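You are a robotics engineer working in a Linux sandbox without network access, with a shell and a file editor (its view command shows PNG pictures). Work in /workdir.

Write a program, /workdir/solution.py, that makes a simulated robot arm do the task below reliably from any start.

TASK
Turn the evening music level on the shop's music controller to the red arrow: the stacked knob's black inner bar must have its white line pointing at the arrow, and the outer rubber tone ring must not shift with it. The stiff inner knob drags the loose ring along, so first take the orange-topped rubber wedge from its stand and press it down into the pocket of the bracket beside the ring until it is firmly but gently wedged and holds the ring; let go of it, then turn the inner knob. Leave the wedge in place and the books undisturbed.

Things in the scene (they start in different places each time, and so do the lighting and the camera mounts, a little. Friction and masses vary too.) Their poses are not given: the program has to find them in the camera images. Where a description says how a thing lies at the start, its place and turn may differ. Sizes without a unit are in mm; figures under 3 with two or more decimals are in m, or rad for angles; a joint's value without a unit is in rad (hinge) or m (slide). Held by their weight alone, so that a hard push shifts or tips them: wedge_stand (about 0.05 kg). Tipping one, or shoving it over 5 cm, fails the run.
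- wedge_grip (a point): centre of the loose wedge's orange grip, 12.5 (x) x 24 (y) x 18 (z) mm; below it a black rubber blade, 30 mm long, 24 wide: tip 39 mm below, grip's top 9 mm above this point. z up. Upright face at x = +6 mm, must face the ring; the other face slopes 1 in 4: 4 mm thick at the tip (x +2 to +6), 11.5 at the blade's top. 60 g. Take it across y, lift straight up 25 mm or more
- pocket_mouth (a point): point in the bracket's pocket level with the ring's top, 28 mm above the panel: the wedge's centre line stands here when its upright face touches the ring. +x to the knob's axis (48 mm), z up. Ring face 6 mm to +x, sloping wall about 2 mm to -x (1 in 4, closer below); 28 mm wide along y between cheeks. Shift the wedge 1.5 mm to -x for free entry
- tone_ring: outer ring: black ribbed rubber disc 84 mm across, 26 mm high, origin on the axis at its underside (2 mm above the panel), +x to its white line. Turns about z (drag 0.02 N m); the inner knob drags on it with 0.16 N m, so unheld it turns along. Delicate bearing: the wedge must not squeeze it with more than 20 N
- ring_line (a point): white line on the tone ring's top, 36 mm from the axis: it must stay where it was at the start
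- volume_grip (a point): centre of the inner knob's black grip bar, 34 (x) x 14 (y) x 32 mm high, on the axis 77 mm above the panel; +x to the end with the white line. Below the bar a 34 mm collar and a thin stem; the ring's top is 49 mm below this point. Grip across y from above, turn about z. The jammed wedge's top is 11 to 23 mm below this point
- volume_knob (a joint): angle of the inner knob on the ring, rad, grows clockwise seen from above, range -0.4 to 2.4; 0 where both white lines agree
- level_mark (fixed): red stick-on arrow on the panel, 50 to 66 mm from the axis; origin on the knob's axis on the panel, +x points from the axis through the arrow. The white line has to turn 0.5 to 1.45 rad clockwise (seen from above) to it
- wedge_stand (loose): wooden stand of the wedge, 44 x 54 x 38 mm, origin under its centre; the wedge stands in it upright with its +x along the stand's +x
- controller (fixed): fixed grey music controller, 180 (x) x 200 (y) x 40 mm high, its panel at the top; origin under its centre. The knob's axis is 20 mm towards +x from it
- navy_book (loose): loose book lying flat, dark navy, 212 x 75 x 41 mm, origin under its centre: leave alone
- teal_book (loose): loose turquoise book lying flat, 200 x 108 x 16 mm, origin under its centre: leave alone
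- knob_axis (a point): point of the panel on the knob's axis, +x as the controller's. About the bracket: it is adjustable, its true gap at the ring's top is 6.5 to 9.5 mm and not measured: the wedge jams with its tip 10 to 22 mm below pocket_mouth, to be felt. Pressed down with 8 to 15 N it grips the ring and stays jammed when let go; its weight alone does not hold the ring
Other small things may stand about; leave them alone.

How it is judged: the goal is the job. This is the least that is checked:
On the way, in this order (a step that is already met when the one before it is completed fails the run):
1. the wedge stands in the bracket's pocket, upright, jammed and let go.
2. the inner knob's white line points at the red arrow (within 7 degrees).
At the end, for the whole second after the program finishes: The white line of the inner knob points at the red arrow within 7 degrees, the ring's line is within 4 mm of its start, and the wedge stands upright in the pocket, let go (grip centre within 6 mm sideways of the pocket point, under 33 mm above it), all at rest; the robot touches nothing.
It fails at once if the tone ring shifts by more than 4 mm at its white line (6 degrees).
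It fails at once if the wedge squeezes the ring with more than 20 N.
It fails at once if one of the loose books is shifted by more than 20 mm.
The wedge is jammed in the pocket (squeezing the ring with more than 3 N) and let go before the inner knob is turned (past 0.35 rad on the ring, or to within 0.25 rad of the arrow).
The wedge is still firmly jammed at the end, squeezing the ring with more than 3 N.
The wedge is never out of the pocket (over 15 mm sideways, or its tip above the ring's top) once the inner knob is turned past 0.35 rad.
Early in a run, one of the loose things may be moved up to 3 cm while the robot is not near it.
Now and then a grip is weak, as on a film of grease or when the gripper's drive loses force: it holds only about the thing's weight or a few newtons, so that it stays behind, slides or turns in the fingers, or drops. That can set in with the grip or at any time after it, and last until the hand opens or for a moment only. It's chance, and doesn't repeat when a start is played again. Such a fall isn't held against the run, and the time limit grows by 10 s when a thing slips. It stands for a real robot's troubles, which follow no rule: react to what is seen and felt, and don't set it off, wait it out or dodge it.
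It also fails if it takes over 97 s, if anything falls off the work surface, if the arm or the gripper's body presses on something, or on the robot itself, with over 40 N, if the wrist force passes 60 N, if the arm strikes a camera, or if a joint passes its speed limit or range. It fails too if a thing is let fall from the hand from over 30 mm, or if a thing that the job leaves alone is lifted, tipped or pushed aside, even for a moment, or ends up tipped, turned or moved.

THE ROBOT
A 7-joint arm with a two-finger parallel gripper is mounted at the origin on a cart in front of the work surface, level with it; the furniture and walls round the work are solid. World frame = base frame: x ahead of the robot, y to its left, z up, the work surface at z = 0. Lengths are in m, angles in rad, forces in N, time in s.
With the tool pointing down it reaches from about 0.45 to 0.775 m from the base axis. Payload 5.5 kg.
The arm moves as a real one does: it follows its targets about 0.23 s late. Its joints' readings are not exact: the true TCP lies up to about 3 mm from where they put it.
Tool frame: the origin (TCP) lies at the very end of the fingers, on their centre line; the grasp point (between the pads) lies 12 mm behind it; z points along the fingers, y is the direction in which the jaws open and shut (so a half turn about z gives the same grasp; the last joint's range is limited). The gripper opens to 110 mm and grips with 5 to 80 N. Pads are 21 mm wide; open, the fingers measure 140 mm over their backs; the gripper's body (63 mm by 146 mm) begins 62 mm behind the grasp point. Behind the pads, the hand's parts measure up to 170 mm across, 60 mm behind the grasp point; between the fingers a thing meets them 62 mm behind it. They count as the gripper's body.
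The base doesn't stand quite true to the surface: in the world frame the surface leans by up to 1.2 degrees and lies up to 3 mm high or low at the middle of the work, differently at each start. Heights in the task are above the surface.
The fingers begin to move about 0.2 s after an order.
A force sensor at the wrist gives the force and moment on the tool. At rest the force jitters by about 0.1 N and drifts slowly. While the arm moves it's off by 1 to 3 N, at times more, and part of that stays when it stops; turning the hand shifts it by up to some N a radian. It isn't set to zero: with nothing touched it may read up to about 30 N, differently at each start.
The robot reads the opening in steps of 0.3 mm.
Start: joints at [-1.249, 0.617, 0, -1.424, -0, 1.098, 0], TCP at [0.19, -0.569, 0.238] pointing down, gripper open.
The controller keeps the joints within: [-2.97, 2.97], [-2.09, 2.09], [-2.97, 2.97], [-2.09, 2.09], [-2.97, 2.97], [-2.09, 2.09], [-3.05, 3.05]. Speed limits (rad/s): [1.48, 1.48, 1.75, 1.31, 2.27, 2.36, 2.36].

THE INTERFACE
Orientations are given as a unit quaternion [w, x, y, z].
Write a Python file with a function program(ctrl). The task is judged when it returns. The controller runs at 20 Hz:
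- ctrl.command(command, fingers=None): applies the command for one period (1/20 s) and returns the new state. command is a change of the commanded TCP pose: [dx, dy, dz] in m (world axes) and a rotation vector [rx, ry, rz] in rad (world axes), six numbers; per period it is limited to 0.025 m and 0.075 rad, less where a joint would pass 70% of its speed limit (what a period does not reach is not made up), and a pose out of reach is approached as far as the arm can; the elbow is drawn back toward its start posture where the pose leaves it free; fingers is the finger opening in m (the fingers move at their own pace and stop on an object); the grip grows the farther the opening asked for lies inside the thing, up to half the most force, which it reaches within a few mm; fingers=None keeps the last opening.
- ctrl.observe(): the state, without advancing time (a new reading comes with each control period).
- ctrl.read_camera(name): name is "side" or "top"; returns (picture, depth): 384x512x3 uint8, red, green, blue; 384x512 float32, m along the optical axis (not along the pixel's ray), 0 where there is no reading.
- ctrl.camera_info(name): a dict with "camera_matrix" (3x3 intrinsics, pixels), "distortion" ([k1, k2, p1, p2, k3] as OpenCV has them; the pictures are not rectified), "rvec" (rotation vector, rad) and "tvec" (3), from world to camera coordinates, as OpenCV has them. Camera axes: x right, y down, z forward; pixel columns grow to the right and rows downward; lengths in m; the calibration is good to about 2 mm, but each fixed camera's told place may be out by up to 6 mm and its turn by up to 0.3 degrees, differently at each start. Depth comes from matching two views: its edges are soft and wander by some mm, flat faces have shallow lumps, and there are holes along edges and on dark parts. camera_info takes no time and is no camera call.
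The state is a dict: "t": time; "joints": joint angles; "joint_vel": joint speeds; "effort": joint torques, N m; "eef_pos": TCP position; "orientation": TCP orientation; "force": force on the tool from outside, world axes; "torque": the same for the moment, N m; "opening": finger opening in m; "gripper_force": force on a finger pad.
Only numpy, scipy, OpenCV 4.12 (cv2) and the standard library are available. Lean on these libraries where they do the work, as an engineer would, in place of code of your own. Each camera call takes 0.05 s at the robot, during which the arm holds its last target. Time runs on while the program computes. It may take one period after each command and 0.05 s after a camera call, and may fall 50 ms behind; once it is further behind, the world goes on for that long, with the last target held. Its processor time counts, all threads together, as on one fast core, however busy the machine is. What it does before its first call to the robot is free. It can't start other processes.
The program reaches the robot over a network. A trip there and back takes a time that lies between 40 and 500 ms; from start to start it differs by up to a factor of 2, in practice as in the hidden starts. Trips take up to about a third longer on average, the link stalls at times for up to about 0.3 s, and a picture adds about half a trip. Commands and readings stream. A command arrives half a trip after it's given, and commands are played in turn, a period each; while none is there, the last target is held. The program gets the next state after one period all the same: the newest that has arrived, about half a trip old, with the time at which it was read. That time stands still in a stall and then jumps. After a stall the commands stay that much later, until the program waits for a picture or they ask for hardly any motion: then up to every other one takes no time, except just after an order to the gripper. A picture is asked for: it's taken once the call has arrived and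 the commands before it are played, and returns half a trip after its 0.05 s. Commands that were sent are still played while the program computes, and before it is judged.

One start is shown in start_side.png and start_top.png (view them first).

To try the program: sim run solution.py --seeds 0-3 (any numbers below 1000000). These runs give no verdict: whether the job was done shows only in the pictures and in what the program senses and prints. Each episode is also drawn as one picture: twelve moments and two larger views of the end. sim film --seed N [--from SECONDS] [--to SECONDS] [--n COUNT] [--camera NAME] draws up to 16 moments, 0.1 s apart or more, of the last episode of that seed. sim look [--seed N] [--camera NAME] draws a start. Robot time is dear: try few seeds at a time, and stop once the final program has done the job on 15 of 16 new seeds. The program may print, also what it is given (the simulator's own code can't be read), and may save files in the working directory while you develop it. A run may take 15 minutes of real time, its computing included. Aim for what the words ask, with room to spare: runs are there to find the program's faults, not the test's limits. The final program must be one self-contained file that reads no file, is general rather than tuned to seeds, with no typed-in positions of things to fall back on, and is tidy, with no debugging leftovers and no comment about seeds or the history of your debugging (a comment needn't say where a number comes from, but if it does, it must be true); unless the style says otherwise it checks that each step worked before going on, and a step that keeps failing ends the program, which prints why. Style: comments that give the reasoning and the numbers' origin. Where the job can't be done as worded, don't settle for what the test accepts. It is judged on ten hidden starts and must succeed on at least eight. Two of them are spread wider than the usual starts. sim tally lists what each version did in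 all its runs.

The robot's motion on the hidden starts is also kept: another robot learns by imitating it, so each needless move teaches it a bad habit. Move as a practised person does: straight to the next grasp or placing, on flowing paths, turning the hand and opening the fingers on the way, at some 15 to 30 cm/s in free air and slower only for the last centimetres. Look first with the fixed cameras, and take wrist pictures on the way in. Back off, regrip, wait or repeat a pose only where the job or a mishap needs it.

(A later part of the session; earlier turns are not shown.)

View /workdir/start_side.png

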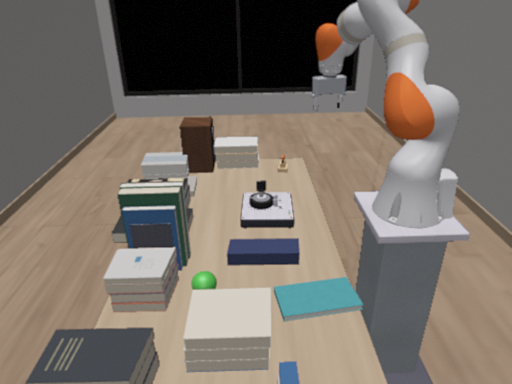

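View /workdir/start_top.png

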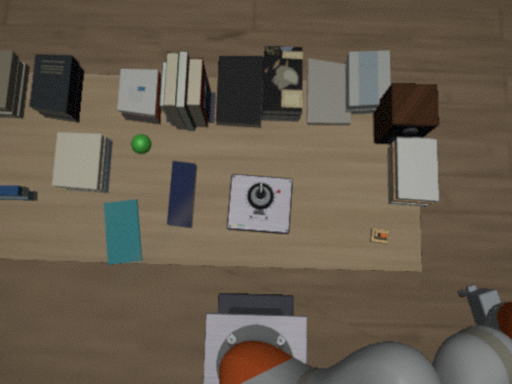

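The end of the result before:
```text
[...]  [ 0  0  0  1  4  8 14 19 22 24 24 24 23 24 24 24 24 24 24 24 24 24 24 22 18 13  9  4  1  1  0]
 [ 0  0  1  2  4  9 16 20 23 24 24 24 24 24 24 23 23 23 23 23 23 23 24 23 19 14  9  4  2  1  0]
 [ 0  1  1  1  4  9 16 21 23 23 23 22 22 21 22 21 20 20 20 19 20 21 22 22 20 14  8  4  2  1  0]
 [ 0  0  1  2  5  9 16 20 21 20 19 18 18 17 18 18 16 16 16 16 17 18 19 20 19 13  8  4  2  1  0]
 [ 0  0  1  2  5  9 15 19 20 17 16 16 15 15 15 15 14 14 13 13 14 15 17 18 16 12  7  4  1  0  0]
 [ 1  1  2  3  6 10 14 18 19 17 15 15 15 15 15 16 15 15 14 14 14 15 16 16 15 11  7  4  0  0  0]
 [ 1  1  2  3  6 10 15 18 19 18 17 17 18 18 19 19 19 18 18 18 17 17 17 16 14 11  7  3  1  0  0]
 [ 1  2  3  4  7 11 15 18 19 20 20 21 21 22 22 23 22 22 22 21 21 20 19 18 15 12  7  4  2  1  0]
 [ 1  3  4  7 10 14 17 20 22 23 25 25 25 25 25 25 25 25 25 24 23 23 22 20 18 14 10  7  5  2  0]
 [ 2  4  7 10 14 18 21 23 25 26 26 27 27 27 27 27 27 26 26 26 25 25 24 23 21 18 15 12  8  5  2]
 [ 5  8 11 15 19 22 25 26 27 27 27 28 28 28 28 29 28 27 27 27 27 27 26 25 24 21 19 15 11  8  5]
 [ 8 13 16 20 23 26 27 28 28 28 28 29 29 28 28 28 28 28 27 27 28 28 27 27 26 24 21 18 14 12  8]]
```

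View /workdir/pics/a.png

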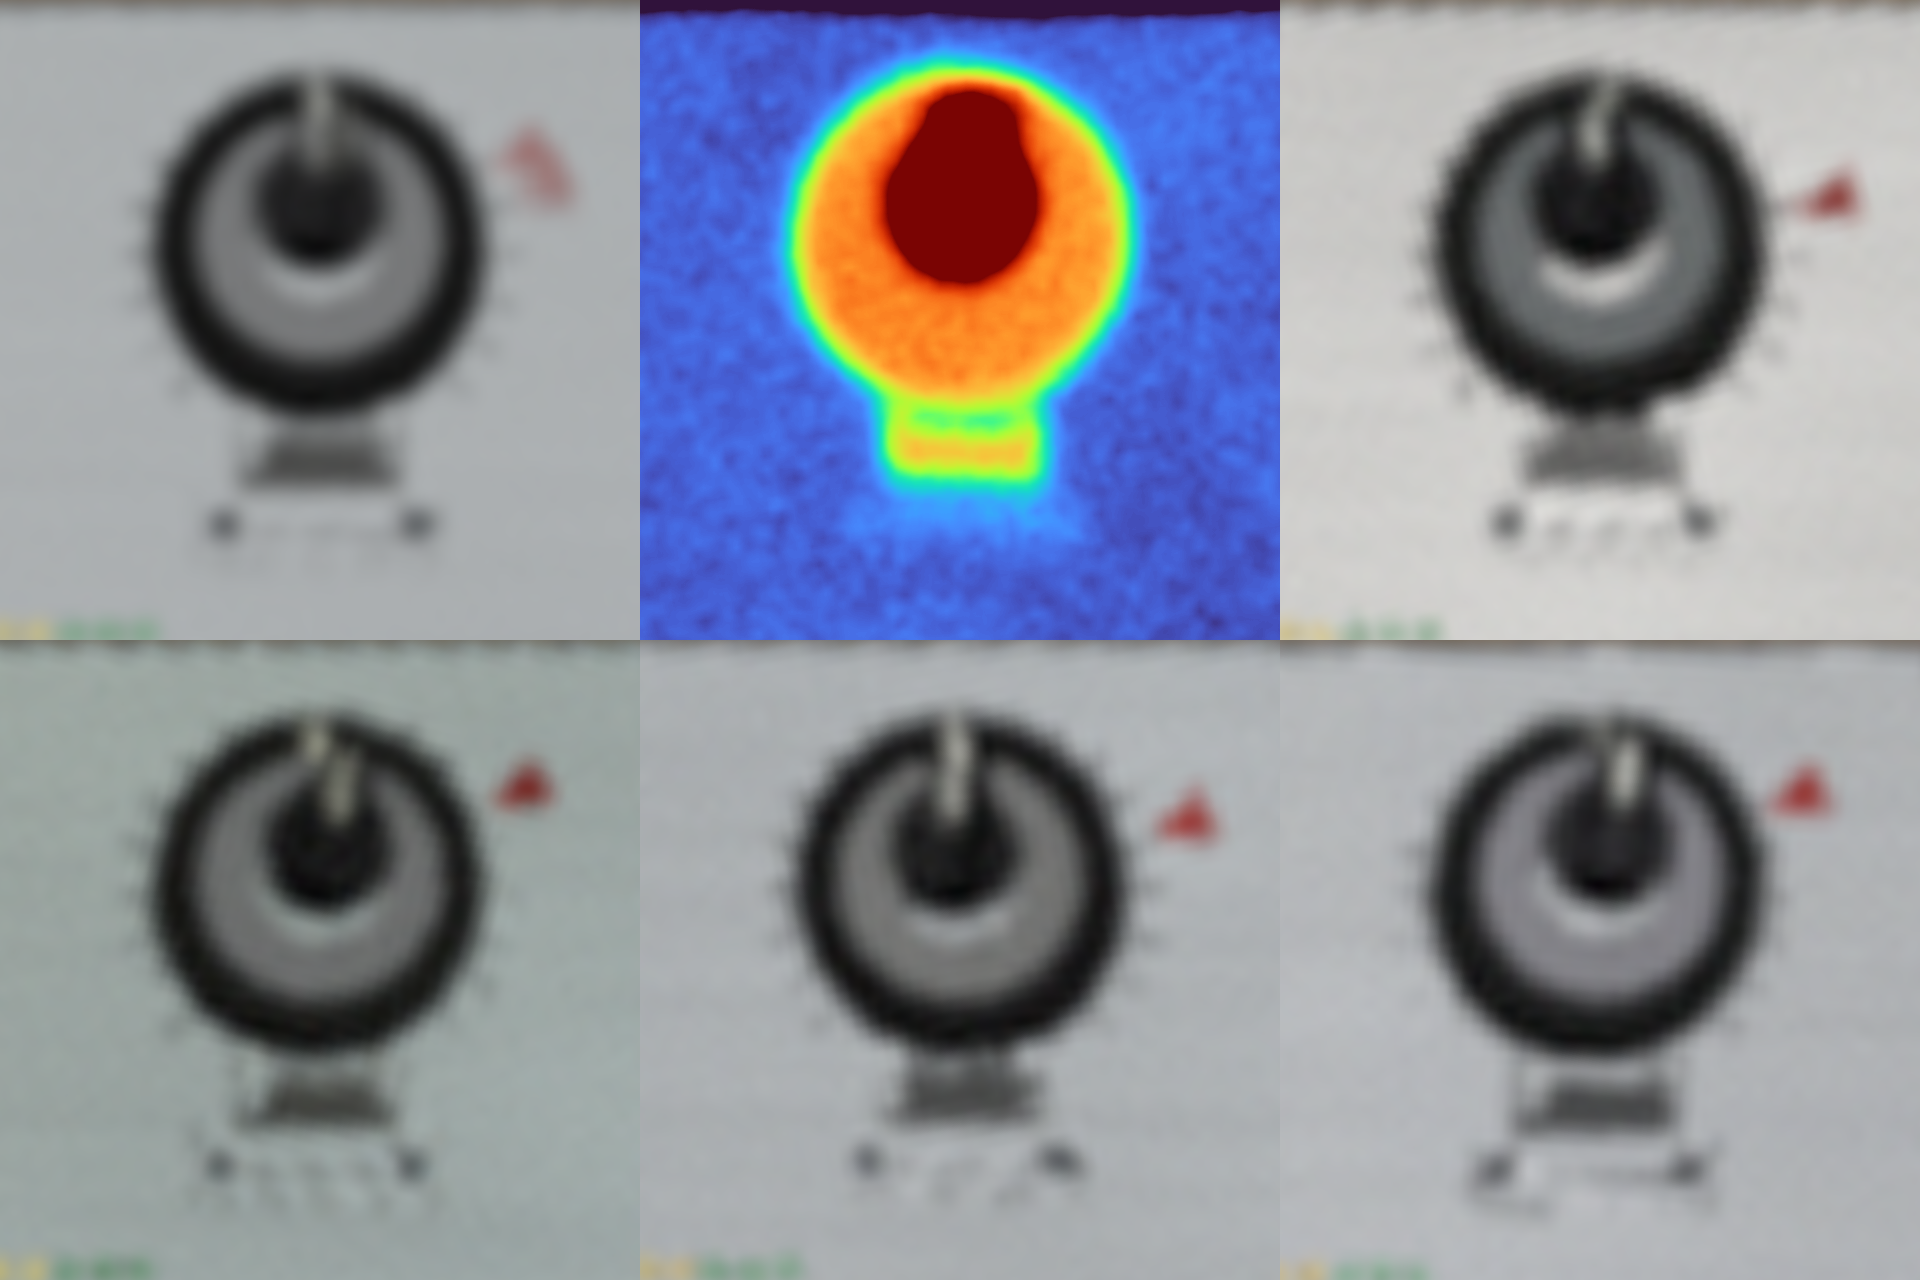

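```bash
cd /workdir; sed -n '1,/^if __name__/p' per0.py | head -n -1 > exp1.py; cat >> exp1.py <<'E'
import os
def program(ctrl):
    info={n:ctrl.camera_info(n) for n in ('side','top')}
    log=[];pics=[]
    st=ctrl.observe();cmd=np.r_[st['eef_pos'],-1.249]
    def snap(tag,cams=('top','side')):
        pics.append((tag,{n:ctrl.read_camera(n) for n in cams},ctrl.observe()))
    def step(t,f=None,tag=''):
        nonlocal cmd
        d=t-cmd;s=ctrl.command([*d[:3],0,0,d[3]],f);cmd=t.copy();log.append((tag,cmd.copy(),f,s));return s
    def move(t,T,f=None,tag=''):
        a=np.array([np.hypot(*cmd[:2]),np.arctan2(cmd[1],cmd[0]),cmd[2],cmd[3]]);b=np.array([np.hypot(*t[:2]),np.arctan2(t[1],t[0]),t[2],t[3]])
        n=int(T*20)
        for i in range(1,n+1):
            u=i/n;u=u**3*(10-15*u+6*u*u);q=a+(b-a)*u;step(np.array([q[0]*np.cos(q[1]),q[0]*np.sin(q[1]),q[2],q[3]]),f,tag)
    def wait(T,f=None,tag='wait'):
        for i in range(int(T*20)):step(cmd,f,tag)
    snap('start')
    cam=Cam(info['top']);im,z=pics[0][1]['top'];co,p,e,P=fit(cam,im.astype(np.float32),z)
    f=im.astype(float);m=(f[...,0]>150)&(f[...,2]<.42*f[...,0])&(f[...,1]>.4*f[...,0])&(P[...,0]>.3)&(P[...,0]<.75)&(P[...,2]<.1)&(P[...,2]>.03)
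    w=np.median(P[m],0);print(p,w)
    move(np.r_[w[:2],.2,0],3.5,.06,'go');wait(1);snap('w20')
    move(np.r_[w[:2],.1,0],1,None,'go');wait(1);snap('w10')
    move(np.r_[w[:2],.1,.6],1.5,None,'go');wait(1);snap('w10r')
    move(np.r_[w[:2],.17,-.6],2,None,'go');wait(1);snap('w17l')
    R,c=frame(co,*p[:3]);pk=c+R@[-.028,0,.068]
    move(np.r_[pk[:2],.17,p[2]],2,.024,'go');wait(1);snap('p17')
    move(np.r_[pk[:2],pk[2]+.045,p[2]],1,None,'go');wait(1);snap('p11')
    q=c+R@[-.07,.06,.04]
    move(np.r_[q[:2],q[2]+.05,p[2]],1,0.,'go')
    move(np.r_[q[:2],q[2]+.012,p[2]],1,None,'go');wait(1.5)
    f0=log[-1][3]['force'][2]
    for i in range(300):
        s=step(cmd-[0,0,.00015,0],None,'press')
        if s['force'][2]-f0>6:break
    wait(1.5,None,'hold');snap('touch')
    for i in range(10):step(cmd+[.0001,0,0,0],None,'latx')
    wait(1,None,'hold')
    move(cmd+[0,0,.03,0],1);wait(1)
    for i in range(20):step(cmd,.002*i,'fing')
    wait(1,.06);
    for i in range(30):step(cmd,.06-.001*i,'fing')
    wait(1)
    pickle.dump(dict(info=info,log=log,pics=pics,p=p,w=w,co=co),open('/workdir/data/e1_%.0f.pkl'%(p[0]*1e3),'wb'))
E
sim run exp1.py --seeds 2-2; sim run exp1.py --seeds 0-0; ls data pics
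```

```text
seed 2: stopped at 30.36 s: the force at the wrist passed 60 N (30.36 s, 0.07 s of it while the program computed)
  peaks (forces smoothed over 0.04 s; joint_speed as a share of its limit): {'wrist_N': 60.02, 'joint_speed': 0.39}
  printed:
    [ 0.554   0.0038 -0.2044  0.0863  0.0957] [ 0.4358 -0.1716  0.0608]
seed 2 drawn, picture: /workdir/pics/film_7_2.png
1 run
seed 0: stopped at 32.52 s: the force at the wrist passed 60 N (32.52 s, 0.06 s of it while the program computed)
  peaks (forces smoothed over 0.04 s; joint_speed as a share of its limit): {'wrist_N': 60.17, 'joint_speed': 0.5}
  printed:
    [ 0.6244 -0.0174 -0.2459  0.0867  0.0961] [0.5464 0.2405 0.0672]
seed 0 drawn, picture: /workdir/pics/film_8_0.png
1 run
data:
s0.pkl
s1.pkl
s2.pkl
s3.pkl
s4.pkl
s5.pkl

pics:
a.png
a2.png
b.png
film_7_2.png
film_8_0.png
look_2.png
part_0_0.png
```

View /workdir/pics/film_7_2.png

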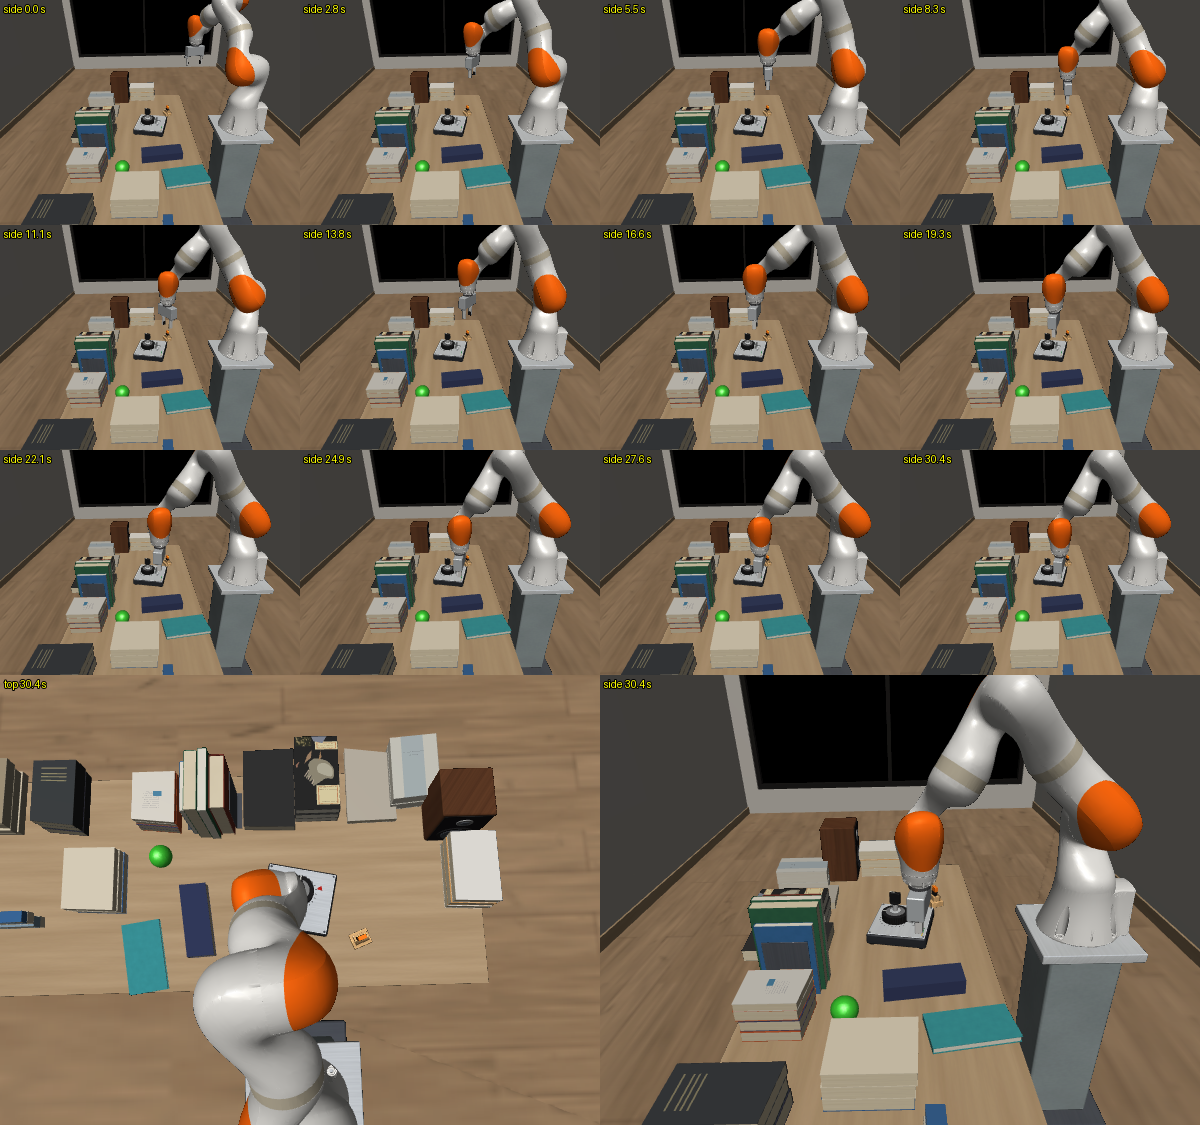

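```bash
cd /workdir; python3 - <<'E'
s=open('exp1.py').read()
s=s.replace("    q=c+R@[-.07","    save=lambda:pickle.dump(dict(info=info,log=log,pics=pics,p=p,w=w,co=co),open('/workdir/data/e1_%.0f.pkl'%(p[0]*1e3),'wb'))\n    save()\n    q=c+R@[-.07")
s=s.replace("q[2]+.012","q[2]+.008").replace("cmd-[0,0,.00015,0]","cmd-[0,0,.00004,0]").replace("-f0>6","-f0>2").replace("    wait(1.5,None,'hold')","    save();wait(1.5,None,'hold');save()")
s=s.replace("[.0001,0,0,0]","[.00005,0,0,0]")
open('exp1.py','w').write(s)
E
sim run exp1.py --seeds 2-2; cat > v3.py <<'E'
import pickle,numpy as np,cv2,sys
np.set_printoptions(precision=2,suppress=True,linewidth=200)
d=pickle.load(open(sys.argv[1],'rb'))
f0=d['log'][0][3]['force'];t0=d['log'][0][3]['torque']
for i,(tag,c,f,s) in enumerate(d['log']):
    if i%(2 if tag in('hold','latx','fing') else 5)==0:print(i,tag,'%.2f'%s['t'],c[:3]*1e3,(s['eef_pos']-c[:3])*1e3,s['force']-f0,(s['torque']-t0)*100,f and round(f*1e3,1),'%.1f %.2f'%(s['opening']*1e3,s['gripper_force']))
E
python3 v3.py data/e1_554.pkl
```

```text
seed 2: ran (50.21 s, 0.06 s of it while the program computed)
  peaks (forces smoothed over 0.04 s; joint_speed as a share of its limit): {'wrist_N': 24.25, 'joint_speed': 0.39}
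  printed:
    [ 0.554   0.0038 -0.2044  0.0863  0.0957] [ 0.4358 -0.1716  0.0608]
seed 2 drawn, picture: /workdir/pics/film_9_2.png
1 run
0 go 0.57 [ 189.79 -569.22  237.51] [-0.02 -0.01  0.  ] [0. 0. 0.] [0. 0. 0.] 60.0 110.4 0.00
5 go 0.82 [ 192.28 -567.62  237.3 ] [-2.49 -1.6   0.21] [0.19 0.23 0.02] [ 0.12  0.65 -0.12] 60.0 110.4 0.00
10 go 1.07 [ 203.39 -560.27  236.38] [-12.42  -8.18   1.03] [-0.16 -0.48  0.57] [-1.28  2.14 -0.2 ] 60.0 63.1 0.00
15 go 1.32 [ 226.   -544.14  234.43] [-27.51 -19.41   2.35] [-0.71 -0.98 -0.55] [-1.8   2.59  0.32] 60.0 60.0 0.00
20 go 1.57 [ 259.09 -517.3   231.39] [-42.96 -34.07   3.88] [-0.91  0.58  0.37] [-4.27  2.43 -0.22] 60.0 60.0 0.00
25 go 1.82 [ 298.54 -479.18  227.41] [-53.83 -50.3    5.31] [ 0.86  0.01 -1.26] [-5.45  2.02 -0.35] 60.0 60.0 0.00
30 go 2.07 [ 338.67 -431.06  222.74] [-58.45 -66.8    6.55] [ 1.04 -1.02 -1.32] [-7.91 -0.79 -0.23] 60.0 60.0 0.00
35 go 2.33 [ 374.03 -376.46  217.75] [-52.5  -76.61   7.04] [ 0.49  0.5  -1.05] [-9.45 -3.58  0.77] 60.0 60.0 0.00
40 go 2.58 [ 401.08 -320.58  212.84] [-41.96 -80.84   7.12] [0.07 0.41 1.95] [-10.58  -6.31   1.19] 60.0 60.0 0.00
45 go 2.82 [ 418.91 -269.1   208.41] [-29.95 -78.84   6.79] [-1.76 -0.5  -1.95] [-11.24  -9.25   2.3 ] 60.0 60.0 0.00
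50 go 3.08 [ 428.88 -226.79  204.78] [-17.25 -65.8    5.64] [ 0.08  0.69 -0.42] [-12.67 -11.58   2.64] 60.0 60.0 0.00
55 go 3.33 [ 433.52 -196.57  202.17] [ -8.65 -49.59   4.27] [ 0.76 -0.31 -0.08] [-11.63 -13.26   3.55] 60.0 60.0 0.00
60 go 3.58 [ 435.28 -179.06  200.65] [ -3.62 -31.48   2.73] [0.96 1.36 0.63] [-11.68 -14.9    4.77] 60.0 60.0 0.00
65 go 3.83 [ 435.77 -172.33  200.06] [ -1.22 -15.01   1.32] [-0.07  1.18  0.43] [-13.14 -15.58   4.98] 60.0 60.0 0.00
70 wait 4.07 [ 435.82 -171.59  200.  ] [-0.3  -4.39  0.39] [ 0.99  0.42 -0.58] [-13.34 -16.15   4.69] None 60.0 0.00
75 wait 4.33 [ 435.82 -171.59  200.  ] [-0.04 -0.65  0.05] [ 0.34  0.46 -0.04] [-14.73 -15.73   3.95] None 60.0 0.00
80 wait 4.58 [ 435.82 -171.59  200.  ] [-0.01 -0.08  0.  ] [0.35 0.91 0.41] [-16.21 -15.98   4.38] None 60.0 0.00
85 wait 4.83 [ 435.82 -171.59  200.  ] [-0.01 -0.01 -0.01] [0.33 0.68 0.14] [-15.67 -15.72   4.69] None 60.0 0.00
90 go 5.61 [ 435.82 -171.59  199.88] [-0.    0.    0.12] [0.36 0.49 0.35] [-15.83 -16.2    4.12] None 60.0 0.00
95 go 5.86 [ 435.82 -171.59  183.69] [-0.01 -0.04 16.19] [0.07 0.19 0.7 ] [-15.19 -16.16   3.9 ] None 60.0 0.00
100 go 6.11 [ 435.82 -171.59  140.69] [ 0.16 -0.07 50.55] [-0.21  0.51  1.17] [-16.2  -15.31   4.7 ] None 60.0 0.00
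105 go 6.35 [ 435.82 -171.59  105.79] [ 0.43 -0.22 54.57] [-0.26  2.87  0.49] [-16.65 -16.34   4.39] None 60.0 0.00
110 wait 6.61 [ 435.82 -171.59  100.  ] [ 0.35 -0.15 20.94] [-0.2  -0.42 -2.29] [-15.27 -15.84   4.68] None 60.0 0.00
115 wait 6.86 [ 435.82 -171.59  100.  ] [0.03 0.   3.58] [ 0.38  0.64 -0.06] [-16.43 -15.76   4.61] None 60.0 0.00
120 wait 7.11 [ 435.82 -171.59  100.  ] [-0.    0.    0.47] [-0.01  0.49  0.29] [-15.9  -16.21   4.79] None 60.0 0.00
125 wait 7.36 [ 435.82 -171.59  100.  ] [0.   0.   0.06] [-0.36  0.64  0.19] [-15.41 -16.05   4.81] None 60.0 0.00
130 go 8.14 [ 435.82 -171.59  100.  ] [-0.  0.  0.] [-0.32  0.7   0.19] [-16.12 -15.83   4.26] None 60.0 0.00
135 go 8.38 [ 435.82 -171.59  100.  ] [-0. -0. -0.] [-0.43  0.47  0.25] [-16.22 -16.51   4.85] None 60.0 0.00
140 go 8.64 [ 435.82 -171.59  100.  ] [-0.01  0.    0.  ] [ 0.45 -0.1   0.  ] [-15.76 -16.46   4.7 ] None 60.0 0.00
145 go 8.89 [ 435.82 -171.59  100.  ] [-0.01  0.01 -0.01] [-0.21  0.59  0.33] [-16.58 -19.15   4.29] None 60.0 0.00
150 go 9.14 [ 435.82 -171.59  100.  ] [-0.04  0.02 -0.04] [ 0.51 -0.36 -0.27] [-14.72 -21.8    6.59] None 60.0 0.00
155 go 9.39 [ 435.82 -171.59  100.  ] [-0.04  0.01 -0.04] [-0.09  0.23  0.57] [-15.53 -24.19   6.56] None 60.0 0.00
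160 wait 9.64 [ 435.82 -171.59  100.  ] [-0.02 -0.   -0.01] [ 0.43 -0.16  0.27] [-14.   -26.08   7.84] None 60.0 0.00
165 wait 9.89 [ 435.82 -171.59  100.  ] [-0.01 -0.03 -0.01] [-0.25  0.7  -0.3 ] [-13.82 -27.86   7.9 ] None 60.0 0.00
170 wait 10.14 [ 435.82 -171.59  100.  ] [-0.01  0.   -0.01] [-0.22  0.65 -0.23] [-14.18 -27.6    7.29] None 60.0 0.00
175 wait 10.39 [ 435.82 -171.59  100.  ] [-0.01  0.   -0.01] [-0.22  0.69 -0.07] [-14.88 -28.05   7.39] None 60.0 0.00
180 go 11.18 [ 435.82 -171.59  100.01] [ 0.01  0.03 -0.01] [-0.14  0.47 -0.06] [-14.61 -28.2    7.62] None 60.0 0.00
185 go 11.43 [ 435.82 -171.59  101.86] [-0.02 -0.04 -1.86] [-0.35  0.43 -0.1 ] [-14.35 -27.54   8.19] None 60.0 0.00
190 go 11.68 [ 435.82 -171.59  109.21] [-0.02 -0.   -8.23] [-0.52  0.35 -0.44] [-14.32 -26.85   7.81] None 60.0 0.00
195 go 11.93 [ 435.82 -171.59  122.22] [ -0.07  -0.04 -16.25] [0.17 0.67 0.92] [-14.78 -26.57   7.75] None 60.0 0.00
200 go 12.18 [ 435.82 -171.59  138.28] [ -0.14  -0.13 -21.85] [ 1.19  0.83 -0.11] [-15.39 -22.71   6.02] None 60.0 0.00
205 go 12.43 [ 435.82 -171.59  153.54] [ -0.16  -0.22 -23.03] [-0.22  1.75  0.61] [-17.07 -17.23   5.36] None 60.0 0.00
210 go 12.68 [ 435.82 -171.59  164.48] [ -0.1  -0.2 -17.9] [-0.15  0.44  1.3 ] [-14.9  -12.98   3.69] None 60.0 0.00
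215 go 12.93 [ 435.82 -171.59  169.4 ] [ -0.02  -0.12 -10.  ] [-0.04  0.48  0.26] [-12.39  -8.66   2.15] None 60.0 0.00
220 wait 13.18 [ 435.82 -171.59  170.  ] [ 0.01 -0.04 -3.01] [ 0.43 -0.2  -0.44] [-12.48  -6.9    1.4 ] None 60.0 0.00
225 wait 13.43 [ 435.82 -171.59  170.  ] [ 0.02  0.01 -0.48] [-0.13  0.29 -0.15] [-10.99  -5.74   1.59] None 60.0 0.00
230 wait 13.68 [ 435.82 -171.59  170.  ] [-0.   -0.   -0.06] [ 0.08  0.33 -0.05] [-11.62  -5.36   1.86] None 60.0 0.00
235 wait 13.93 [ 435.82 -171.59  170.  ] [ 0.   -0.01 -0.01] [ 0.32  0.23 -0.23] [-11.48  -5.45   1.58] None 60.0 0.00
240 go 14.72 [ 435.83 -171.57  170.  ] [-0.03 -0.05  0.  ] [ 0.22  0.33 -0.05] [-11.44  -5.2    1.38] 24.0 60.0 0.00
245 go 14.97 [ 439.02 -167.6   170.  ] [-3.17 -3.93  0.  ] [ 0.09  0.18 -0.23] [-11.87  -5.44   2.27] 24.0 60.0 0.00
250 go 15.22 [ 451.31 -151.38  170.  ] [-13.79 -18.1    0.  ] [0.04 0.21 0.05] [-13.01  -3.31   1.77] 24.0 25.3 0.00
255 go 15.47 [ 471.56 -120.9   170.  ] [-25.56 -37.7    0.  ] [-1.33 -1.07  1.05] [-14.36  -4.1    1.72] 24.0 23.9 0.00
260 go 15.72 [493.63 -80.32 170.  ] [-30.7  -54.23  -0.  ] [0.92 0.56 0.78] [-15.11  -6.28   2.61] 24.0 23.9 0.00
265 go 15.97 [511.29 -38.95 170.  ] [-27.   -59.72  -0.  ] [ 1.62 -0.48 -0.1 ] [-13.93  -8.64   2.44] 24.0 23.9 0.00
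270 go 16.23 [521.79  -7.8  170.  ] [-17.98 -50.01  -0.01] [0.49 0.01 0.02] [-13.15 -11.58   3.01] 24.0 23.9 0.00
275 go 16.48 [525.89   6.61 170.  ] [ -8.67 -28.79  -0.  ] [ 0.26  0.06 -1.01] [-11.39 -12.7    3.84] 24.0 23.9 0.00
280 wait 16.73 [526.36   8.37 170.  ] [-2.42 -8.76 -0.  ] [-0.76  0.15 -0.35] [-11.83 -13.54   3.48] None 23.9 0.00
285 wait 16.98 [526.36   8.37 170.  ] [-0.38 -1.45 -0.  ] [ 0.25  0.35 -0.1 ] [-14.08 -13.01   3.83] None 23.9 0.00
290 wait 17.22 [526.36   8.37 170.  ] [-0.06 -0.2  -0.  ] [-0.14  0.56 -0.09] [-15.62 -12.08   3.59] None 23.9 0.00
295 wait 17.48 [526.36   8.37 170.  ] [-0.01 -0.02 -0.  ] [ 0.03  0.35 -0.3 ] [-15.46 -11.79   4.2 ] None 23.9 0.00
300 go 18.27 [526.36   8.37 169.94] [-0.   -0.01  0.06] [-0.24  0.53 -0.15] [-15.11 -12.05   3.27] None 23.9 0.00
305 go 18.52 [526.36   8.37 161.23] [0.01 0.   8.7 ] [-0.02  0.77 -0.29] [-15.06 -11.96   4.02] None 23.9 0.00
310 go 18.77 [526.36   8.37 138.11] [ 0.07  0.   27.19] [0.65 0.93 0.74] [-15.87 -11.11   3.74] None 23.9 0.00
315 go 19.02 [526.36   8.37 119.34] [ 0.14  0.   28.64] [ 0.13  0.75 -0.82] [-14.71 -11.94   3.47] None 23.9 0.00
320 wait 19.27 [526.36   8.37 116.23] [ 0.06  0.01 11.26] [-0.08 -0.43 -0.24] [-14.82 -12.62   3.92] None 23.9 0.00
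325 wait 19.52 [526.36   8.37 116.23] [-0.02  0.    1.92] [ 0.09  0.26 -0.28] [-14.67 -12.04   3.92] None 23.9 0.00
330 wait 19.77 [526.36   8.37 116.23] [-0.01 -0.    0.25] [0.08 0.54 0.18] [-15.01 -12.37   4.02] None 23.9 0.00
335 wait 20.02 [526.36   8.37 116.23] [-0.01  0.    0.03] [-0.18  0.55 -0.03] [-14.7  -12.12   4.25] None 23.9 0.00
340 go 20.80 [526.33   8.46 116.2 ] [ 0.03 -0.09  0.03] [-0.1   0.39  0.17] [-14.75 -12.41   3.72] 0.0 23.9 0.00
345 go 21.06 [522.27  19.89 112.64] [  4.06 -11.43   3.57] [0.04 0.58 0.17] [-16.48 -13.23   3.64] 0.0 23.9 0.00
350 go 21.31 [510.31  49.39 103.16] [ 13.88 -34.86  11.12] [0.1  0.94 0.23] [-21.03 -13.25   3.36] 0.0 0.6 0.00
355 go 21.56 [499.4   72.36  95.48] [ 16.27 -35.44  11.7 ] [ 0.04  0.16 -0.3 ] [-15.38 -12.68   3.31] 0.0 0.6 0.00
360 go 21.81 [497.49  76.08  94.15] [  6.79 -13.56   4.63] [-0.17 -0.13 -0.87] [-11.23  -9.58   3.27] None 0.6 0.00
365 go 22.06 [497.49  76.08  87.35] [ 1.18 -2.27  7.58] [0.52 0.35 0.16] [-12.68 -10.62   3.4 ] None 0.6 0.00
370 go 22.31 [497.49  76.08  69.29] [ 0.21 -0.29 21.34] [0.1  0.57 0.57] [-14.93 -12.58   3.67] None 0.6 0.00
375 go 22.56 [497.49  76.08  54.63] [ 0.12 -0.02 22.39] [0.44 0.04 0.11] [-15.   -12.06   3.78] None 0.6 0.00
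380 wait 22.81 [497.49  76.08  52.2 ] [ 0.03 -0.    8.81] [-0.02  0.36 -0.45] [-14.94 -12.47   4.38] None 0.6 0.00
385 wait 23.06 [497.49  76.08  52.2 ] [-0.02 -0.01  1.51] [-0.2   0.33 -0.17] [-13.91 -12.96   4.12] None 0.6 0.00
390 wait 23.31 [497.49  76.08  52.2 ] [-0.01 -0.    0.2 ] [-0.09  0.5   0.38] [-14.01 -12.97   4.04] None 0.6 0.00
395 wait 23.56 [497.49  76.08  52.2 ] [-0.   -0.    0.02] [-0.13  0.28  0.42] [-14.23 -12.71   3.98] None 0.6 0.00
400 wait 23.81 [497.49  76.08  52.2 ] [-0. -0.  0.] [-0.44  0.38  0.43] [-14.39 -12.77   4.16] None 0.6 0.00
405 wait 24.06 [497.49  76.08  52.2 ] [-0.  0.  0.] [-0.28  0.35  0.46] [-14.32 -11.87   4.01] None 0.6 0.00
410 press 24.31 [497.49  76.08  52.16] [-0.01  0.    0.04] [-0.26  0.39  0.15] [-14.56 -13.29   4.47] None 0.6 0.00
415 press 24.56 [497.49  76.08  51.96] [-0.   -0.    0.23] [-0.06  0.45  0.49] [-14.73 -13.     3.97] None 0.6 0.00
420 press 24.80 [497.49  76.08  51.76] [-0.  -0.   0.3] [-0.17  0.52  0.31] [-14.53 -12.07   4.23] None 0.6 0.00
425 press 25.06 [497.49  76.08  51.56] [-0.   -0.01  0.31] [-0.2   0.31  0.4 ] [-14.51 -12.87   4.92] None 0.6 0.00
430 press 25.31 [497.49  76.08  51.36] [-0.01 -0.    0.31] [-0.    0.43 -0.04] [-14.6  -12.48   3.77] None 0.6 0.00
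435 press 25.56 [497.49  76.08  51.16] [-0.   -0.    0.31] [-0.18  0.14  0.43] [-15.25 -11.89   3.47] None 0.6 0.00
440 press 25.80 [497.49  76.08  50.96] [-0.   -0.    0.32] [-0.15  0.36  0.3 ] [-14.58 -12.12   3.73] None 0.6 0.00
445 press 26.06 [497.49  76.08  50.76] [-0.01 -0.    0.31] [-0.09  0.51  0.2 ] [-14.23 -12.5    2.87] None 0.6 0.00
450 press 26.31 [497.49  76.08  50.56] [-0.    0.    0.31] [-0.15  0.09  0.18] [-15.05 -12.07   3.18] None 0.6 0.00
455 press 26.56 [497.49  76.08  50.36] [-0.    0.    0.31] [-0.12  0.13  0.11] [-15.39 -12.39   3.82] None 0.6 0.00
460 press 26.81 [497.49  76.08  50.16] [-0.   -0.    0.31] [-0.47 -0.06  0.42] [-14.44 -12.74   3.72] None 0.6 0.00
465 press 27.06 [497.49  76.08  49.96] [-0.   -0.    0.31] [-0.22  0.18  0.24] [-14.52 -12.1    3.36] None 0.6 0.00
470 press 27.31 [497.49  76.08  49.76] [0.   0.   0.32] [-0.23  0.16  0.31] [-14.52 -12.37   4.32] None 0.6 0.00
475 press 27.56 [497.49  76.08  49.56] [-0.01 -0.    0.31] [-0.42 -0.21  0.12] [-14.19 -12.76   4.54] None 0.6 0.00
480 press 27.81 [497.49  76.08  49.36] [-0.   -0.    0.31] [-0.1  -0.11  0.2 ] [-14.92 -12.96   4.27] None 0.6 0.00
485 press 28.06 [497.49  76.08  49.16] [-0.   -0.01  0.31] [-0.23  0.16  0.14] [-15.43 -12.6    3.94] None 0.6 0.00
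490 press 28.31 [497.49  76.08  48.96] [-0.01 -0.01  0.31] [-0.27  0.23  0.23] [-15.08 -11.94   3.27] None 0.6 0.00
495 press 28.55 [497.49  76.08  48.76] [-0.   -0.    0.32] [-0.1   0.29  0.34] [-14.24 -12.52   3.75] None 0.6 0.00
500 press 28.81 [497.49  76.08  48.56] [-0.   -0.    0.31] [0.32 0.19 0.37] [-14.38 -12.32   3.97] None 0.6 0.00
505 press 29.06 [497.49  76.08  48.36] [-0.01 -0.    0.31] [0.05 0.27 0.27] [-15.15 -12.52   4.3 ] None 0.6 0.00
510 press 29.31 [497.49  76.08  48.16] [-0.   -0.    0.31] [0.13 0.31 0.25] [-14.78 -11.94   4.3 ] None 0.6 0.00
515 press 29.56 [497.49  76.08  47.96] [-0.    0.01  0.31] [-0.04  0.3   0.63] [-15.19 -12.09   4.12] None 0.6 0.00
520 press 29.81 [497.49  76.08  47.76] [-0.   -0.    0.31] [-0.12  0.28  0.24] [-14.55 -12.28   3.28] None 0.6 0.00
525 press 30.06 [497.49  76.08  47.56] [-0.   -0.    0.31] [-0.25  0.25  0.16] [-14.67 -12.11   3.43] None 0.6 0.00
530 press 30.31 [497.49  76.08  47.36] [-0.   -0.    0.31] [-0.12  0.07  0.16] [-14.24 -12.86   3.68] None 0.6 0.00
535 press 30.56 [497.49  76.08  47.16] [-0.   -0.    0.32] [-0.08  0.22  0.2 ] [-14.8  -11.94   3.75] None 0.6 0.00
540 press 30.81 [497.49  76.08  46.96] [-0.01 -0.    0.31] [-0.12  0.23  0.15] [-14.68 -12.66   3.61] None 0.6 0.00
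545 press 31.05 [497.49  76.08  46.76] [-0.01 -0.01  0.32] [-0.1   0.23 -0.04] [-14.26 -12.46   3.91] None 0.6 0.00
550 press 31.31 [497.49  76.08  46.56] [-0.01  0.    0.31] [-0.01  0.25  0.29] [-14.82 -12.4    4.07] None 0.6 0.00
555 press 31.56 [497.49  76.08  46.36] [-0.   -0.    0.31] [-0.06  0.45  0.02] [-14.82 -12.08   3.81] None 0.6 0.00
560 press 31.80 [497.49  76.08  46.16] [-0.   -0.    0.32] [0.06 0.34 0.15] [-15.1  -12.39   4.27] None 0.6 0.00
565 press 32.06 [497.49  76.08  45.96] [-0.    0.    0.31] [-0.15  0.79  0.11] [-15.56 -11.88   5.01] None 0.6 0.00
570 press 32.31 [497.49  76.08  45.76] [-0.    0.    0.31] [-0.02  0.66  0.13] [-14.7  -11.91   3.94] None 0.6 0.00
575 press 32.55 [497.49  76.08  45.56] [-0.   -0.    0.32] [-0.28  0.7   0.16] [-14.76 -12.76   4.34] None 0.6 0.00
580 press 32.81 [497.49  76.08  45.36] [-0.   -0.    0.31] [-0.16  0.55 -0.08] [-14.7  -12.53   4.41] None 0.6 0.00
585 press 33.06 [497.49  76.08  45.16] [-0.   -0.    0.31] [-0.23  0.34  0.3 ] [-15.39 -13.08   3.95] None 0.6 0.00
590 press 33.31 [497.49  76.08  44.96] [-0.   -0.    0.31] [-0.25  0.37  0.08] [-14.37 -12.32   3.68] None 0.6 0.00
595 press 33.56 [497.49  76.08  44.76] [-0.   -0.    0.31] [-0.11  0.52  0.12] [-15.15 -12.48   4.47] None 0.6 0.00
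600 press 33.81 [497.49  76.08  44.56] [-0.   -0.    0.31] [-0.14  0.46  0.15] [-13.94 -12.19   3.98] None 0.6 0.00
605 press 34.05 [497.49  76.08  44.36] [-0.   -0.01  0.32] [-0.13  0.4   0.17] [-14.4  -12.18   4.51] None 0.6 0.00
610 press 34.31 [497.49  76.08  44.16] [-0.    0.    0.31] [-0.09  0.44 -0.09] [-15.31 -12.49   3.75] None 0.6 0.00
615 press 34.56 [497.49  76.08  43.96] [-0.   -0.    0.31] [-0.05  0.51 -0.01] [-15.47 -11.96   3.58] None 0.6 0.00
620 press 34.81 [497.49  76.08  43.76] [0.   0.   0.31] [0.02 0.23 0.06] [-15.46 -11.66   4.13] None 0.6 0.00
625 press 35.06 [497.49  76.08  43.56] [-0.   -0.    0.31] [-0.29  0.33 -0.14] [-15.45 -12.36   4.54] None 0.6 0.00
630 press 35.31 [497.49  76.08  43.36] [-0.   -0.    0.32] [-0.03  0.32  0.05] [-15.71 -12.34   3.25] None 0.6 0.00
635 press 35.56 [497.49  76.08  43.16] [-0.    0.    0.31] [-0.15  0.23 -0.07] [-15.81 -11.64   3.42] None 0.6 0.00
640 press 35.81 [497.49  76.08  42.96] [-0.01  0.    0.31] [0.15 0.29 0.01] [-15.33 -12.61   3.79] None 0.6 0.00
645 press 36.06 [497.49  76.08  42.76] [-0.   -0.    0.31] [0.02 0.49 0.05] [-14.95 -12.32   3.41] None 0.6 0.00
650 press 36.31 [497.49  76.08  42.56] [-0.   -0.    0.31] [-0.05  0.54 -0.01] [-15.47 -12.37   3.62] None 0.6 0.00
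655 press 36.56 [497.49  76.08  42.36] [-0.   -0.    0.31] [-0.14  0.7  -0.18] [-15.49 -11.84   4.06] None 0.6 0.00
660 press 36.81 [497.49  76.08  42.16] [-0.   -0.    0.31] [-0.03  0.6   0.16] [-14.65 -12.11   4.72] None 0.6 0.00
665 press 37.06 [497.49  76.08  41.96] [-0.    0.    0.31] [0.06 0.65 0.  ] [-15.11 -12.11   4.14] None 0.6 0.00
670 press 37.30 [497.49  76.08  41.76] [-0.    0.    0.32] [0.06 0.38 0.05] [-15.42 -12.49   3.21] None 0.6 0.00
675 press 37.56 [497.49  76.08  41.56] [-0.01 -0.    0.31] [-0.03  0.68  0.12] [-14.63 -13.04   3.97] None 0.6 0.00
680 press 37.81 [497.49  76.08  41.36] [-0.01 -0.    0.31] [0.07 0.57 0.05] [-15.4  -12.39   3.42] None 0.6 0.00
685 press 38.05 [497.49  76.08  41.16] [-0.    0.    0.32] [0.11 0.48 0.26] [-15.06 -12.31   3.42] None 0.6 0.00
690 press 38.31 [497.49  76.08  40.96] [-0.   -0.    0.31] [-0.05  0.34  0.09] [-15.87 -12.53   3.38] None 0.6 0.00
695 press 38.55 [497.49  76.08  40.76] [-0.01 -0.    0.32] [0.05 0.45 0.11] [-15.12 -12.21   3.61] None 0.6 0.00
700 hold 38.81 [497.49  76.08  40.64] [0.01 0.   0.32] [-1.48  0.27  6.91] [-13.54  22.31   5.83] None 0.6 3.38
702 hold 38.91 [497.49  76.08  40.64] [0.01 0.   0.29] [-2.53  0.06 10.27] [-14.26  40.02   6.05] None 0.6 5.09
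704 hold 39.00 [497.49  76.08  40.64] [0.01 0.   0.27] [-3.31 -0.1  12.96] [-13.7   53.26   7.22] None 0.6 6.39
706 hold 39.11 [497.49  76.08  40.64] [0.02 0.   0.27] [-3.63 -0.25 14.56] [-13.69  62.52   7.37] None 0.6 7.18
708 hold 39.21 [497.49  76.08  40.64] [0.02 0.   0.26] [-4.04 -0.29 15.25] [-13.76  66.21   8.03] None 0.6 7.52
710 hold 39.31 [497.49  76.08  40.64] [0.02 0.   0.26] [-4.01 -0.18 15.61] [-13.26  68.58   7.51] None 0.6 7.67
712 hold 39.41 [497.49  76.08  40.64] [0.02 0.01 0.26] [-4.   -0.36 15.57] [-13.05  69.25   7.22] None 0.6 7.73
714 hold 39.51 [497.49  76.08  40.64] [0.02 0.   0.26] [-3.88 -0.4  15.53] [-13.3   68.84   8.17] None 0.6 7.76
716 hold 39.61 [497.49  76.08  40.64] [0.02 0.   0.26] [-3.98 -0.29 15.7 ] [-12.89  69.07   7.59] None 0.6 7.78
718 hold 39.71 [497.49  76.08  40.64] [0.02 0.01 0.26] [-3.96 -0.22 15.72] [-14.18  68.54   7.8 ] None 0.6 7.78
720 hold 39.80 [497.49  76.08  40.64] [0.02 0.   0.26] [-4.13 -0.4  15.64] [-13.95  68.97   7.54] None 0.6 7.78
722 hold 39.91 [497.49  76.08  40.64] [ 0.02 -0.    0.26] [-4.16 -0.45 15.75] [-14.    69.52   8.68] None 0.6 7.79
724 hold 40.01 [497.49  76.08  40.64] [0.02 0.01 0.26] [-4.02 -0.28 15.65] [-13.75  69.62   7.82] None 0.6 7.78
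726 hold 40.11 [497.49  76.08  40.64] [0.02 0.   0.26] [-4.06 -0.27 15.62] [-12.77  69.14   8.74] None 0.6 7.79
728 hold 40.21 [497.49  76.08  40.64] [0.02 0.   0.26] [-4.08 -0.41 15.55] [-13.    69.22   8.56] None 0.6 7.79
730 latx 40.86 [497.59  76.08  40.64] [-0.08  0.01  0.26] [-4.02 -0.49 15.69] [-13.9   69.46   8.06] None 0.6 7.79
732 latx 40.97 [497.69  76.08  40.64] [-0.18  0.    0.25] [-4.03 -0.29 15.56] [-13.83  69.65   8.98] None 0.6 7.78
734 latx 41.07 [497.79  76.08  40.64] [-0.28 -0.    0.26] [-4.45 -0.5  15.94] [-13.71  77.94   8.53] None 0.6 8.00
736 latx 41.17 [497.89  76.08  40.64] [-0.39 -0.01  0.25] [-5.53 -0.66 17.17] [-15.7   97.13   8.86] None 0.6 8.52
738 latx 41.27 [497.99  76.08  40.64] [-0.48 -0.02  0.25] [-6.35 -0.78 18.34] [-18.51 116.72  10.42] None 0.6 9.08
740 hold 41.36 [497.99  76.08  40.64] [-0.46 -0.03  0.25] [-7.49 -0.78 19.12] [-20.31 135.1   10.79] None 0.6 9.59
742 hold 41.47 [497.99  76.08  40.64] [-0.44 -0.05  0.24] [-8.61 -0.9  20.36] [-22.03 157.54  11.59] None 0.6 10.22
744 hold 41.57 [497.99  76.08  40.64] [-0.43 -0.06  0.24] [-9.18 -1.3  21.27] [-24.69 172.99  12.73] None 0.6 10.65
746 hold 41.67 [497.99  76.08  40.64] [-0.42 -0.06  0.24] [-9.65 -1.36 21.8 ] [-26.22 179.92  13.88] None 0.6 10.86
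748 hold 41.77 [497.99  76.08  40.64] [-0.42 -0.06  0.24] [-10.03  -1.41  21.89] [-27.64 183.21  13.42] None 0.6 10.97
750 hold 41.87 [497.99  76.08  40.64] [-0.41 -0.06  0.24] [-10.05  -1.35  22.02] [-27.5  184.87  14.05] None 0.6 11.01
752 hold 41.97 [497.99  76.08  40.64] [-0.41 -0.07  0.24] [-9.9  -1.29 21.97] [-27.42 186.35  13.72] None 0.6 11.03
754 hold 42.07 [497.99  76.08  40.64] [-0.41 -0.07  0.25] [-9.89 -1.24 22.12] [-26.86 186.75  14.1 ] None 0.6 11.04
756 hold 42.17 [497.99  76.08  40.64] [-0.41 -0.06  0.24] [-9.9  -1.18 21.99] [-26.58 186.66  13.72] None 0.6 11.04
758 hold 42.27 [497.99  76.08  40.64] [-0.41 -0.06  0.24] [-10.02  -1.4   22.08] [-27.58 186.98  13.16] None 0.6 11.04
760  42.37 [497.99  76.08  40.9 ] [-0.41 -0.06 -0.01] [-9.98 -1.28 22.04] [-26.81 186.78  13.11] None 0.6 11.03
765  42.61 [497.99  76.08  47.7 ] [-0.41 -0.06 -6.75] [-7.61 -1.12 12.95] [-26.84 142.55  11.52] None 0.6 6.55
770  42.87 [497.99  76.08  61.12] [ -0.03  -0.01 -16.48] [ 0.29  0.08 -0.29] [-15.49 -12.59   3.35] None 0.6 0.00
775  43.12 [497.99  76.08  69.84] [  0.02   0.   -14.46] [-0.31  0.36  0.76] [-16.26 -11.52   4.06] None 0.6 0.00
780 wait 43.37 [497.99  76.08  70.64] [ 0.06  0.   -4.64] [ 0.28  1.04 -0.07] [-14.68 -11.38   2.9 ] None 0.6 0.00
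785 wait 43.62 [497.99  76.08  70.64] [ 0.02  0.   -0.72] [0.   0.58 0.26] [-15.98 -12.7    3.56] None 0.6 0.00
790 wait 43.86 [497.99  76.08  70.64] [-0.  -0.  -0.1] [ 0.19  0.62 -0.08] [-15.   -11.77   4.38] None 0.6 0.00
795 wait 44.12 [497.99  76.08  70.64] [-0.01 -0.   -0.01] [ 0.05  0.38 -0.08] [-15.7  -11.66   4.09] None 0.6 0.00
800 fing 44.36 [497.99  76.08  70.64] [-0. -0.  0.] [ 0.03  0.57 -0.02] [-15.56 -11.91   4.01] 2.0 0.6 0.00
802 fing 44.47 [497.99  76.08  70.64] [-0.01  0.   -0.  ] [-0.02  0.59 -0.09] [-15.87 -12.44   4.13] 6.0 0.6 0.00
804 fing 44.57 [497.99  76.08  70.64] [-0. -0. -0.] [ 0.13  0.6  -0.02] [-15.32 -12.08   2.75] 10.0 0.6 0.00
806 fing 44.67 [497.99  76.08  70.64] [-0. -0.  0.] [ 0.07  0.66 -0.26] [-14.44 -11.9    4.35] 14.0 0.8 0.00
808 fing 44.77 [497.99  76.08  70.64] [-0. -0.  0.] [ 0.19  0.66 -0.08] [-15.21 -11.48   3.05] 18.0 3.6 0.00
810 fing 44.87 [497.99  76.08  70.64] [-0. -0.  0.] [0.15 0.65 0.11] [-16.1  -11.64   3.35] 22.0 7.5 0.00
812 fing 44.97 [497.99  76.08  70.64] [-0.  0.  0.] [0.08 0.6  0.13] [-14.51 -11.61   3.98] 26.0 11.4 0.00
814 fing 45.07 [497.99  76.08  70.64] [-0. -0.  0.] [ 0.08  0.65 -0.09] [-14.81 -12.33   3.56] 30.0 15.3 0.00
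816 fing 45.17 [497.99  76.08  70.64] [-0. -0.  0.] [ 0.11  0.42 -0.01] [-16.08 -12.18   4.26] 34.0 19.5 0.00
818 fing 45.27 [497.99  76.08  70.64] [-0. -0.  0.] [-0.04  0.61  0.  ] [-15.5  -11.93   4.27] 38.0 23.4 0.00
820 wait 45.36 [497.99  76.08  70.64] [-0.  0. -0.] [0.   0.72 0.12] [-15.51 -12.21   3.39] 60.0 27.0 0.00
825 wait 45.61 [497.99  76.08  70.64] [-0. -0.  0.] [0.06 0.55 0.01] [-15.01 -11.76   2.82] 60.0 37.0 0.00
830 wait 45.87 [497.99  76.08  70.64] [-0. -0.  0.] [ 0.02  0.49 -0.12] [-15.26 -12.29   3.96] 60.0 59.8 0.00
835 wait 46.12 [497.99  76.08  70.64] [-0. -0.  0.] [-0.03  0.65  0.04] [-15.77 -11.58   3.18] 60.0 60.0 0.00
840 fing 46.37 [497.99  76.08  70.64] [-0. -0.  0.] [ 0.13  0.47 -0.08] [-15.35 -12.35   3.12] 59.0 60.0 0.00
842 fing 46.47 [497.99  76.08  70.64] [-0. -0.  0.] [ 0.03  0.55 -0.04] [-15.59 -11.92   3.16] 57.0 60.0 0.00
844 fing 46.57 [497.99  76.08  70.64] [ 0. -0.  0.] [ 0.14  0.54 -0.06] [-15.49 -11.5    4.11] 55.0 60.0 0.00
846 fing 46.67 [497.99  76.08  70.64] [-0. -0. -0.] [-0.05  0.51  0.02] [-15.52 -12.5    4.22] 53.0 59.8 0.00
848 fing 46.77 [497.99  76.08  70.64] [-0. -0.  0.] [ 0.06  0.49 -0.07] [-15.26 -12.62   3.74] 51.0 58.1 0.00
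850 fing 46.87 [497.99  76.08  70.64] [-0.  0.  0.] [-0.01  0.54 -0.19] [-15.67 -12.21   3.55] 49.0 56.2 0.00
852 fing 46.97 [497.99  76.08  70.64] [ 0. -0.  0.] [ 0.    0.56 -0.02] [-15.08 -12.13   3.39] 47.0 54.2 0.00
854 fing 47.07 [497.99  76.08  70.64] [ 0. -0.  0.] [ 0.08  0.65 -0.09] [-15.09 -11.98   3.67] 45.0 52.3 0.00
856 fing 47.17 [497.99  76.08  70.64] [-0.  0.  0.] [-0.1   0.66 -0.08] [-15.48 -11.81   3.51] 43.0 50.3 0.00
858 fing 47.27 [497.99  76.08  70.64] [-0. -0.  0.] [ 0.03  0.44 -0.11] [-14.97 -11.12   3.62] 41.0 48.4 0.00
860 fing 47.36 [497.99  76.08  70.64] [-0. -0.  0.] [-0.03  0.53 -0.29] [-15.08 -11.82   4.21] 39.0 46.4 0.00
862 fing 47.47 [497.99  76.08  70.64] [-0.  0.  0.] [ 0.13  0.61 -0.14] [-15.73 -12.55   4.53] 37.0 44.2 0.00
864 fing 47.56 [497.99  76.08  70.64] [-0. -0.  0.] [0.07 0.61 0.04] [-16.19 -12.42   3.44] 35.0 42.5 0.00
866 fing 47.67 [497.99  76.08  70.64] [-0. -0.  0.] [0.   0.55 0.08] [-16.42 -11.72   3.89] 33.0 40.3 0.00
868 fing 47.77 [497.99  76.08  70.64] [-0. -0. -0.] [-0.04  0.74 -0.07] [-16.2  -12.2    3.51] 31.0 38.4 0.00
870 wait 47.87 [497.99  76.08  70.64] [ 0. -0.  0.] [-0.06  0.63 -0.06] [-14.94 -11.25   3.87] None 36.4 0.00
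875 wait 48.11 [497.99  76.08  70.64] [-0.01  0.   -0.  ] [ 0.13  0.63 -0.08] [-15.12 -12.71   3.81] None 31.4 0.00
880 wait 48.37 [497.99  76.08  70.64] [-0. -0.  0.] [ 0.22  0.69 -0.08] [-15.37 -12.02   3.25] None 31.1 0.00
885 wait 48.61 [497.99  76.08  70.64] [-0. -0.  0.] [ 0.13  0.64 -0.22] [-15.07 -12.18   3.43] None 31.1 0.00
```

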